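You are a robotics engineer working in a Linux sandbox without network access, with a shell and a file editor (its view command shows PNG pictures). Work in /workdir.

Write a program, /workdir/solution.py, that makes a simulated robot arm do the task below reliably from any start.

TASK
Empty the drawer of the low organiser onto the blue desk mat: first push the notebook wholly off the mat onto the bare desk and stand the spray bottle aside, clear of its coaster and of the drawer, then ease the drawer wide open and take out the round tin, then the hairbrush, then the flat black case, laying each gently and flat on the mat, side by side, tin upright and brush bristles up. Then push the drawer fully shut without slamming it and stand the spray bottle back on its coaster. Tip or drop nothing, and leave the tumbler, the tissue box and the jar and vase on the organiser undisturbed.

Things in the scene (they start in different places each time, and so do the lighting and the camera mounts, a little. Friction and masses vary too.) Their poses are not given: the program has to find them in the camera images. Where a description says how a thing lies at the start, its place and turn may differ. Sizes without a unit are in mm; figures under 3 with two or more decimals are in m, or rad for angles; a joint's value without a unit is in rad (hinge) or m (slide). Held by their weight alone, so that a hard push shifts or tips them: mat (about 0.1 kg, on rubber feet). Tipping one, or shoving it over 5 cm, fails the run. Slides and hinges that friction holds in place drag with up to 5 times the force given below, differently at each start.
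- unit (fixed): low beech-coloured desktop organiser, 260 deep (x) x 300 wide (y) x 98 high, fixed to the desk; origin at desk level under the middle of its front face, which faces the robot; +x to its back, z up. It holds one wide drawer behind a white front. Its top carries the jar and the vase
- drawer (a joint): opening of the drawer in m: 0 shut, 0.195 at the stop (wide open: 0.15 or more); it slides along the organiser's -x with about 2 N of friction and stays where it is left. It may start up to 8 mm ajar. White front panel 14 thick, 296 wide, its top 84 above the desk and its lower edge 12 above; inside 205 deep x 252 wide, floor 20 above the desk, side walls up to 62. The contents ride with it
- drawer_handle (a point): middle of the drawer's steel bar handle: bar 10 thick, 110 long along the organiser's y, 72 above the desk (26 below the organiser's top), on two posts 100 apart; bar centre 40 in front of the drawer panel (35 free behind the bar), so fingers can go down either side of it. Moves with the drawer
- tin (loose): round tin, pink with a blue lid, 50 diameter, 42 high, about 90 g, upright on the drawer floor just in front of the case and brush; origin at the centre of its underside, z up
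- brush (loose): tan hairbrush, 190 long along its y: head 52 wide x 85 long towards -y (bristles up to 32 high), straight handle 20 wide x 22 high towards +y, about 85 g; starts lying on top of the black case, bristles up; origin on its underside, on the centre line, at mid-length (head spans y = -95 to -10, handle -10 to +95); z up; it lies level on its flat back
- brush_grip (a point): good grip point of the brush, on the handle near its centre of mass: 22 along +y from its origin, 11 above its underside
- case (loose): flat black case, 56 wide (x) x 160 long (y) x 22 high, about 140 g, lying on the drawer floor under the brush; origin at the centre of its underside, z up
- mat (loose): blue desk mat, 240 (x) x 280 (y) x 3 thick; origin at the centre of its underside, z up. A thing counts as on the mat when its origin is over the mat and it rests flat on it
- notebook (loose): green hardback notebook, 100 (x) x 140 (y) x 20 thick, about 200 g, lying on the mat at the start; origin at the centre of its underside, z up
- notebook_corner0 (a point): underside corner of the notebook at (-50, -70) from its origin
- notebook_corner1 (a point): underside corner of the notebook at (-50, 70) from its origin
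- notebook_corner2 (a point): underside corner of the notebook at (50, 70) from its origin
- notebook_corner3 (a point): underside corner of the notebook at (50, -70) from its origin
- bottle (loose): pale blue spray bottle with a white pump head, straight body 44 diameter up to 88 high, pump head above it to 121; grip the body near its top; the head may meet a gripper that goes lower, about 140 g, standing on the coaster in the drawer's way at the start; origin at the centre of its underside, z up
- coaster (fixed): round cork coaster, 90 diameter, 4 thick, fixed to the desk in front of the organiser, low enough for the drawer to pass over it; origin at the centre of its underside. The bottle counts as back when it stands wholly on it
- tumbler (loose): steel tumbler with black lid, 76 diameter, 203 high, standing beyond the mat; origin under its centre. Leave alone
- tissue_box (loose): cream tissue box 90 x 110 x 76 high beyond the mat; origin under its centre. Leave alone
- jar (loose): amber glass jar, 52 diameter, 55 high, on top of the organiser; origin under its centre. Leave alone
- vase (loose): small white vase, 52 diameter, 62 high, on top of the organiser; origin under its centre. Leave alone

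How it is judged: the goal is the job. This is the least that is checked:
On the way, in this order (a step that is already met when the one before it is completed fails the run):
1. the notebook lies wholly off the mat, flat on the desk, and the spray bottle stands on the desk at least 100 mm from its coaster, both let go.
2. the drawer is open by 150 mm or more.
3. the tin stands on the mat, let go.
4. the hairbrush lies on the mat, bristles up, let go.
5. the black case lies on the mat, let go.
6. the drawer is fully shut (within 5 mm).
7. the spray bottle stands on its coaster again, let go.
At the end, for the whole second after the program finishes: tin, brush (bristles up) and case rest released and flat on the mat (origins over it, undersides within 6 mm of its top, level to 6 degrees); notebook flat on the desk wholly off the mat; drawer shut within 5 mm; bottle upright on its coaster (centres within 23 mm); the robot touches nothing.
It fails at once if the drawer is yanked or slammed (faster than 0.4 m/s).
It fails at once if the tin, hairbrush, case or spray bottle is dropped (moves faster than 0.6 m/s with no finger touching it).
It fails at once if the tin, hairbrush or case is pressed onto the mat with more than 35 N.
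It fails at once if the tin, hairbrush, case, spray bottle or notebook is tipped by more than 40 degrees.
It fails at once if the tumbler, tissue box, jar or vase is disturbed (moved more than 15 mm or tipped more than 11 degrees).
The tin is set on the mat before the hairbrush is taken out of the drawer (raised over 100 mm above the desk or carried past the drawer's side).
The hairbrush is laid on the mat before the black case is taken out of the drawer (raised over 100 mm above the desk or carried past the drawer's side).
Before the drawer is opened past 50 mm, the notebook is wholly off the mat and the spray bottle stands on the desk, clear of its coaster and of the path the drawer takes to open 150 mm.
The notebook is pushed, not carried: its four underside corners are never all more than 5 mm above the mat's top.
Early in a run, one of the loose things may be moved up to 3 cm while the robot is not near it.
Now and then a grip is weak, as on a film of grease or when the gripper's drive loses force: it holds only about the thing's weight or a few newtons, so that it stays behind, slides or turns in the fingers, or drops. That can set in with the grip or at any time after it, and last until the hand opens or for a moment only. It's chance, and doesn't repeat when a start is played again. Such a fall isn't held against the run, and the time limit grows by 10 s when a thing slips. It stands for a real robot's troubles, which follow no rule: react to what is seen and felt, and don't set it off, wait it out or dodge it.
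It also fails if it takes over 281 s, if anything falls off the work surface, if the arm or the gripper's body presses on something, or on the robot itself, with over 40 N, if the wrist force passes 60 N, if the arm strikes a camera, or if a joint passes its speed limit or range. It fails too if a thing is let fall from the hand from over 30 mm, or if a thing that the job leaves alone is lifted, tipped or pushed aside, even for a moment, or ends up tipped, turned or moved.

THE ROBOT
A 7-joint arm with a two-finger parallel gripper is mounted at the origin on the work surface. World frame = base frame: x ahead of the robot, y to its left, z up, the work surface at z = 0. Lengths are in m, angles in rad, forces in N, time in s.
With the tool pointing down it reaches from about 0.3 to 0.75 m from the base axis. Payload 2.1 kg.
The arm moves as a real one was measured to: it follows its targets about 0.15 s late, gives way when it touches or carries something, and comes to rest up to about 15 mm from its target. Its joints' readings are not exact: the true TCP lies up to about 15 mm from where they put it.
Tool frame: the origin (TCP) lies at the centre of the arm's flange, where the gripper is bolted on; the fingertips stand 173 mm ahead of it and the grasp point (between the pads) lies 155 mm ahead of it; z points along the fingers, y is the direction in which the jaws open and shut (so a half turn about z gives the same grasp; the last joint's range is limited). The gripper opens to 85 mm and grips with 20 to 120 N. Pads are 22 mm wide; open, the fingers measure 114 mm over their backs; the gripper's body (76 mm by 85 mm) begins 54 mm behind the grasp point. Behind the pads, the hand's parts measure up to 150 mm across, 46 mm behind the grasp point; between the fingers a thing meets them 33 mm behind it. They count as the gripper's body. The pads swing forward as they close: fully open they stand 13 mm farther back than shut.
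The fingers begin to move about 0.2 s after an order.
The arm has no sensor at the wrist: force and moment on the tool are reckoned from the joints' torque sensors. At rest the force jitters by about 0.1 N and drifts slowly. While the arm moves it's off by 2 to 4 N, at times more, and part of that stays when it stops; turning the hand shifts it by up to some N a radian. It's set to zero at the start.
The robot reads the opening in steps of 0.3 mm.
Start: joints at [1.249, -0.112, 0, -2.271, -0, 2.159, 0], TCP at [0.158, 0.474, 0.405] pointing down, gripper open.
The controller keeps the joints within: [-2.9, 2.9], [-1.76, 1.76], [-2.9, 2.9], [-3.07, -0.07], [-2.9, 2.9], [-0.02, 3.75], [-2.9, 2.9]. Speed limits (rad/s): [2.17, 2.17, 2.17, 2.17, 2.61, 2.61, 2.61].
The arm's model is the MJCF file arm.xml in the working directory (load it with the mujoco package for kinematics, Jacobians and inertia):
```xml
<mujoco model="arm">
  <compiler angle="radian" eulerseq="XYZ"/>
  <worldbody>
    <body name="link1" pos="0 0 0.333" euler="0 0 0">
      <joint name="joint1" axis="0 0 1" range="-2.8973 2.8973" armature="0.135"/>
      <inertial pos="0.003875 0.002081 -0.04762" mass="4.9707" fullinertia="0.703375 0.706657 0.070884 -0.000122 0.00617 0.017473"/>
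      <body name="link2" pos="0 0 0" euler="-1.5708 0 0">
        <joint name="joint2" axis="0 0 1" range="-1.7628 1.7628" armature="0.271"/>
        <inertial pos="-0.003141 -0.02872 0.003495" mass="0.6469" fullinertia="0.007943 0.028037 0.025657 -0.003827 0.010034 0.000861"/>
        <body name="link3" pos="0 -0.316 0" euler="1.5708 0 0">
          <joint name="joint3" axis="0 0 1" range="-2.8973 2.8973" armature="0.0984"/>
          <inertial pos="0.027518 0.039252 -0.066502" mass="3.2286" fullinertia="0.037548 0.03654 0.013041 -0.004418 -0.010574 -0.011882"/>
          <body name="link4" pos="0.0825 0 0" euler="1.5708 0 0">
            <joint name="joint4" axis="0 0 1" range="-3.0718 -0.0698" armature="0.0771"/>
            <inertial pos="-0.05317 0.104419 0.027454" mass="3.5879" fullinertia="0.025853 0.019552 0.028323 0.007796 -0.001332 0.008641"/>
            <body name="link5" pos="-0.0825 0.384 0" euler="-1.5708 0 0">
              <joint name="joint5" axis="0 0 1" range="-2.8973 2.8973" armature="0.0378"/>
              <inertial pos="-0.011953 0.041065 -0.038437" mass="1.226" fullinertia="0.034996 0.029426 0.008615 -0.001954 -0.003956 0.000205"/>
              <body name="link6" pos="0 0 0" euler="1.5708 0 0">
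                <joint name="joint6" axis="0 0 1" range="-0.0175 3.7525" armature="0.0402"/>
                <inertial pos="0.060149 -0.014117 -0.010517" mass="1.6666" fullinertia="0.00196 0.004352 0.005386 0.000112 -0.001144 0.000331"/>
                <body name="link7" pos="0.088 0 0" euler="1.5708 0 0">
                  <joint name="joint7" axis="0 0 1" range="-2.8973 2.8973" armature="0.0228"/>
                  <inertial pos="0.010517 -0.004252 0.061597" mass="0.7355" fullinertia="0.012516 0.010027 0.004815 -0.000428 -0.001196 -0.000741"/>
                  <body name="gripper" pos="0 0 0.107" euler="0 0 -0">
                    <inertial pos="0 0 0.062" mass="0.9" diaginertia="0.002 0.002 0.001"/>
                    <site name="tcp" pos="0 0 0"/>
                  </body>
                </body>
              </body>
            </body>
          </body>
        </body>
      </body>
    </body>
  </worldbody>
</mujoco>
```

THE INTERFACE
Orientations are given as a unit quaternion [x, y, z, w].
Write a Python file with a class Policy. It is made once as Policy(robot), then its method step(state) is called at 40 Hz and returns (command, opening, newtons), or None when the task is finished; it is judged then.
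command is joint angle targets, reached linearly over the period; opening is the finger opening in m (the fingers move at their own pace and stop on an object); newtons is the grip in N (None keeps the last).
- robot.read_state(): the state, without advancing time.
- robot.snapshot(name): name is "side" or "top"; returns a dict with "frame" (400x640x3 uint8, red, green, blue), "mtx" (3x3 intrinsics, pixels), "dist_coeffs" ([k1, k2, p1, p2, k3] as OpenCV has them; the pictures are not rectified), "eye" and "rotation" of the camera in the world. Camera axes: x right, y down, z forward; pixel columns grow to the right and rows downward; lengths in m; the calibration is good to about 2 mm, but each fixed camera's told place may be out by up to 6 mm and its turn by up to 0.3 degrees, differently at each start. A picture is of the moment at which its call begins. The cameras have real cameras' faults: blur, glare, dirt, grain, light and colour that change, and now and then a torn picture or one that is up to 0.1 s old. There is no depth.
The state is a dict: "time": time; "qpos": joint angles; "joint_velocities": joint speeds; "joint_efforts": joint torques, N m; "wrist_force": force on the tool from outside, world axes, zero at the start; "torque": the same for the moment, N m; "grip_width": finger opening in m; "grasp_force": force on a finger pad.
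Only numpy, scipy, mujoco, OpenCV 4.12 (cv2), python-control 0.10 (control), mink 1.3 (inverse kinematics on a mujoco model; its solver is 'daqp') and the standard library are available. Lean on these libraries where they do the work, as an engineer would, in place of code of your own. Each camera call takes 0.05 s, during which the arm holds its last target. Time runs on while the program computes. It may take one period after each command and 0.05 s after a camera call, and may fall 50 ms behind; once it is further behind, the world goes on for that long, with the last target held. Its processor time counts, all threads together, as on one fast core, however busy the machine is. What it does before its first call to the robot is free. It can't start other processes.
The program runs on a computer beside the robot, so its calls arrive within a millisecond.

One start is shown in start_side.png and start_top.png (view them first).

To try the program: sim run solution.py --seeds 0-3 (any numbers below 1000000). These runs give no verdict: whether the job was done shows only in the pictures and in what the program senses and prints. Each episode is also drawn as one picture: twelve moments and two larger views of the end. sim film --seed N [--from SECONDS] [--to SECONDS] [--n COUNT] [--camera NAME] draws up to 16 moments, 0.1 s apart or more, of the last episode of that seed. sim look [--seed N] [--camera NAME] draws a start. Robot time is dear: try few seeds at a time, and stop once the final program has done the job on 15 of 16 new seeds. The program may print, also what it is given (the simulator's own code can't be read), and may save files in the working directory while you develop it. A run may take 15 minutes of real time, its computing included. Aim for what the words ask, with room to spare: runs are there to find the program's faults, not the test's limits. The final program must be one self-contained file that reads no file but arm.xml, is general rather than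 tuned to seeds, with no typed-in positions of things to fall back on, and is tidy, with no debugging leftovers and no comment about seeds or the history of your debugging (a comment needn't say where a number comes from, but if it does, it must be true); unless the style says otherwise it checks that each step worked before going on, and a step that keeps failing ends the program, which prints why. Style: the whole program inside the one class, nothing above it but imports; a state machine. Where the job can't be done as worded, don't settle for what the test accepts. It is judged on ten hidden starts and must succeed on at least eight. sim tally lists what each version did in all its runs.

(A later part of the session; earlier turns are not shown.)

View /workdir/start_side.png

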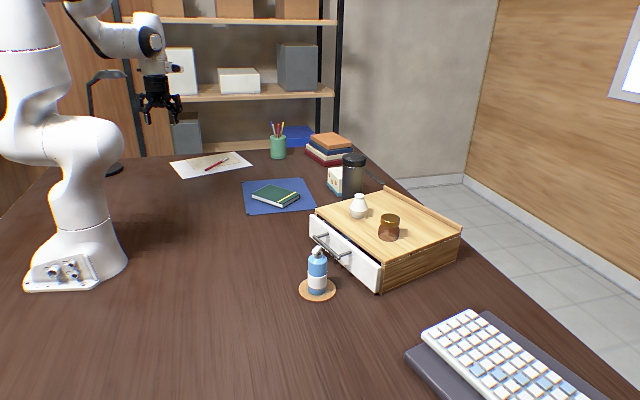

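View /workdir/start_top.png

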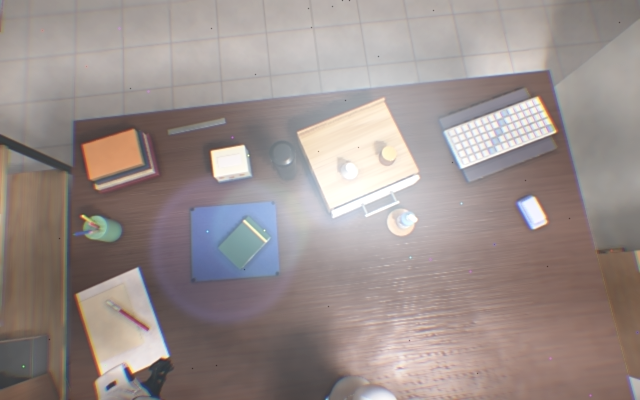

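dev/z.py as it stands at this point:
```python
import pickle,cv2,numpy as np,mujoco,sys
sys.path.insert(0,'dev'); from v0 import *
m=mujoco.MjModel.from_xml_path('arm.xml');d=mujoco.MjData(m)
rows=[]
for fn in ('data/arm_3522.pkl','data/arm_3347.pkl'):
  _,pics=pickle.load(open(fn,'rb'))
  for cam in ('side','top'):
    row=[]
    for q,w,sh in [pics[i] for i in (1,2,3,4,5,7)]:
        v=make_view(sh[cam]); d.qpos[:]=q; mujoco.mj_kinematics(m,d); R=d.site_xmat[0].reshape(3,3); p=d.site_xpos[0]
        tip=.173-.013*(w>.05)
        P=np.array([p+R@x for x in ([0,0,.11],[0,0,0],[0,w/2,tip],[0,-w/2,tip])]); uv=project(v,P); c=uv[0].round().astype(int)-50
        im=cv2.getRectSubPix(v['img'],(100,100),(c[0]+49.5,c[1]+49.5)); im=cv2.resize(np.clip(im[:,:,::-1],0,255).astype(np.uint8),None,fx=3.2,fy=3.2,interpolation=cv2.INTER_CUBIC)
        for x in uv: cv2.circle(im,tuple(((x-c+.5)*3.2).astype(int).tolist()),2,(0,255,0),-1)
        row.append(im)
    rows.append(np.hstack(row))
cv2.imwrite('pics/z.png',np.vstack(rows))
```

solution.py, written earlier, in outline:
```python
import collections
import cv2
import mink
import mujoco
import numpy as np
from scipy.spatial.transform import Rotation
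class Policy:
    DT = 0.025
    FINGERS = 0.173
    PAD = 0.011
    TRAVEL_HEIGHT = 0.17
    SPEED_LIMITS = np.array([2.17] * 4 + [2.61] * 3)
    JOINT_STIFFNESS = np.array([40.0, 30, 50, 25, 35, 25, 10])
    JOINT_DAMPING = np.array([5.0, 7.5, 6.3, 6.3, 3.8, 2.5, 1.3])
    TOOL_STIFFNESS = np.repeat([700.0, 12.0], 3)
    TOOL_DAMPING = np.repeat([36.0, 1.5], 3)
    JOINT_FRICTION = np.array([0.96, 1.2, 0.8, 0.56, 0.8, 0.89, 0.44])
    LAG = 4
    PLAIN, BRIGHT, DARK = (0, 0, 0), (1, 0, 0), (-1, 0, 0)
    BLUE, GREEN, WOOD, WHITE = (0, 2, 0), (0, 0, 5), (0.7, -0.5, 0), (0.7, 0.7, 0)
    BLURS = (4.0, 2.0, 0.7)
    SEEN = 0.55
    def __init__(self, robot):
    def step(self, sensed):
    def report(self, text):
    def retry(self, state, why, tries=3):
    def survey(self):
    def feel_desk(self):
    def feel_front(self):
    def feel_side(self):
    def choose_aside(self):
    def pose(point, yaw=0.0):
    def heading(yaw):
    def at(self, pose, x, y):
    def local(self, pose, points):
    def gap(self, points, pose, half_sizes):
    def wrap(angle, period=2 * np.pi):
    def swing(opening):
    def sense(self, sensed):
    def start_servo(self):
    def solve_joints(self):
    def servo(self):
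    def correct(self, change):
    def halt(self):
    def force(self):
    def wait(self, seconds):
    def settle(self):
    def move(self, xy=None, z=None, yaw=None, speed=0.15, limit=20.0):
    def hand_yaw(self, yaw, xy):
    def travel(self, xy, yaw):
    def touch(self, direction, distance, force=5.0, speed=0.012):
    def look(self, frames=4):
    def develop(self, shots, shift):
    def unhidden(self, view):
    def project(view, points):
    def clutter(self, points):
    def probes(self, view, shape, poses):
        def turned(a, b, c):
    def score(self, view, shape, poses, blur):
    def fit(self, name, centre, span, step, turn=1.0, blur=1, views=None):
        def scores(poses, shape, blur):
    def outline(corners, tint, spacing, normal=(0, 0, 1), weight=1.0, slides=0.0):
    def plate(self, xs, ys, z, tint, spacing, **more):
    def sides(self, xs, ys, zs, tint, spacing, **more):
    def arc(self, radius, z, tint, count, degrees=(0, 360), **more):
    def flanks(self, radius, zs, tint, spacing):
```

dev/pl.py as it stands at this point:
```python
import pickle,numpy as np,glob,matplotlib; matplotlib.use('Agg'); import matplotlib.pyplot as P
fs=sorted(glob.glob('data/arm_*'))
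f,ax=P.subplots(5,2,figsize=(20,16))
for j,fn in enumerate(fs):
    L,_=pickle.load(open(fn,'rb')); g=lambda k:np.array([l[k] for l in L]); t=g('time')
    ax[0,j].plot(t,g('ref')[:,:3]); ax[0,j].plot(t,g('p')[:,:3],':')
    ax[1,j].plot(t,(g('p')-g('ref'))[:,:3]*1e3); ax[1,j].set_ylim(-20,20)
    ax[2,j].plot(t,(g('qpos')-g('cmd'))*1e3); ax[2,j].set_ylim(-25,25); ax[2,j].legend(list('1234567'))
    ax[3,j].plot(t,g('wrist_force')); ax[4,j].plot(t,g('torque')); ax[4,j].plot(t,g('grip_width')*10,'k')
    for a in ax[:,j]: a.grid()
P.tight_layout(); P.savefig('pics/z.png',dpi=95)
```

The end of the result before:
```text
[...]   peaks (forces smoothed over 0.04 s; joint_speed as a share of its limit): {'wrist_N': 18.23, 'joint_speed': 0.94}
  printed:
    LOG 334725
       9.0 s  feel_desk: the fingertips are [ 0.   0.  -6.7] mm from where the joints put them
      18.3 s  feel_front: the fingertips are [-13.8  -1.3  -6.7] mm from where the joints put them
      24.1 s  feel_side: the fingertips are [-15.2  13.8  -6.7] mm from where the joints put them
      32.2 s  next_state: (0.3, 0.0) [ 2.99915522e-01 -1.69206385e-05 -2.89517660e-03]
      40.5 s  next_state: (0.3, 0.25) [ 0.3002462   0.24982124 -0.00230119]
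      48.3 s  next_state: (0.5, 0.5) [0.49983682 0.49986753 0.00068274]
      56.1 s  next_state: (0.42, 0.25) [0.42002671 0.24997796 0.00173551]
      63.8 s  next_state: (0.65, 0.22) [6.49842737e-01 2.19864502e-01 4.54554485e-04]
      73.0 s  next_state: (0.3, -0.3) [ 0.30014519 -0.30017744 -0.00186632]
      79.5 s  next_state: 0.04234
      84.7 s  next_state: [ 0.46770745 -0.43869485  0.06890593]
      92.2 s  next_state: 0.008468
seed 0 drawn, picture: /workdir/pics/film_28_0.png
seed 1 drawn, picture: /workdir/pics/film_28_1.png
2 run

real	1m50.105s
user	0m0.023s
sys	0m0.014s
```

View /workdir/pics/film_28_0.png

```bash
cd /workdir; cat > dev/pl.py <<'E'
import sys,pickle,numpy as np,matplotlib; matplotlib.use('Agg'); import matplotlib.pyplot as P
L,_=pickle.load(open(f'data/run_{sys.argv[1]}.pkl','rb'))
if len(sys.argv)>2: L=[l for l in L if float(sys.argv[2])<l['time']<float(sys.argv[3])]
f,ax=P.subplots(5,1,figsize=(20,14),sharex=True)
g=lambda k:np.array([l[k] for l in L]); t=g('time')
ax[0].plot(t,g('target')[:,:3]); ax[0].plot(t,g('tip'),':')
ax[1].plot(t[4:],(g('tip')[4:]-g('target')[:-4,:3])*1e3); ax[1].set_ylim(-8,8)
ax[2].plot(t,g('wrist_force')); ax[3].plot(t,g('grip_width')*1e3,'k'); ax[3].plot(t,g('grasp_force'),'r'); ax[4].plot(t,np.abs(g('joint_velocities'))/([2.17]*4+[2.61]*3))
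for i in range(1,len(L)):
    if L[i]['state']!=L[i-1]['state']: ax[0].text(t[i],.3,L[i]['state'],rotation=90)
for a in ax: a.grid()
P.tight_layout(); P.savefig('pics/pl.png',dpi=95)
E
python3 dev/pl.py 334725
cat > dev/z.py <<'E'
import pickle,cv2,numpy as np,sys
sys.path.insert(0,'.'); from solution import Policy as Po
o=Po(None); rows=[]
for id in (352231,334725):
    _,K=pickle.load(open(f'data/run_{id}.pkl','rb')); row=[]
    for k in K[1:11]:
        v=k['views']['side']; w=k['w']; d=o.heading(k['yaw']+np.pi/2); tip=k['tip']+(0,0,o.swing(w))
        P=np.array([tip+d*w/2,tip-d*w/2,tip+(0,0,.03)]); uv=np.stack(o.project(v,P),-1); c=uv[2].round().astype(int)-30
        im=cv2.getRectSubPix(v['image'].astype(np.float32),(60,60),(c[0]+29.5,c[1]+29.5)); im=cv2.resize(np.clip(im[:,:,::-1]*1.3,0,255).astype(np.uint8),None,fx=6.4,fy=6.4,interpolation=cv2.INTER_CUBIC)
        for x in uv: cv2.circle(im,tuple(((x-c+.5)*6.4).astype(int).tolist()),2,(0,255,0),-1)
        row.append(im)
    rows+= [np.hstack(row[:5]),np.hstack(row[5:])]
cv2.imwrite('pics/z.png',np.vstack(rows)); rows=[]
for id in (352231,334725):
    _,K=pickle.load(open(f'data/run_{id}.pkl','rb')); k=K[-1]; row=[]
    for v in k['views'].values():
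        u,w=o.project(v,o.at(k['poses']['unit'],-.1,0)[None]+(0,0,.04))
        row.append(cv2.resize(np.clip(cv2.getRectSubPix(v['image'].astype(np.float32),(160,130),(float(u[0]),float(w[0])))[:,:,::-1],0,255).astype(np.uint8),None,fx=6,fy=6,interpolation=cv2.INTER_CUBIC))
    rows.append(np.hstack(row))
cv2.imwrite('pics/z0.png',np.vstack(rows))
E
python3 dev/z.py
```

View /workdir/pics/pl.png

View /workdir/pics/z.png

View /workdir/pics/z0.png

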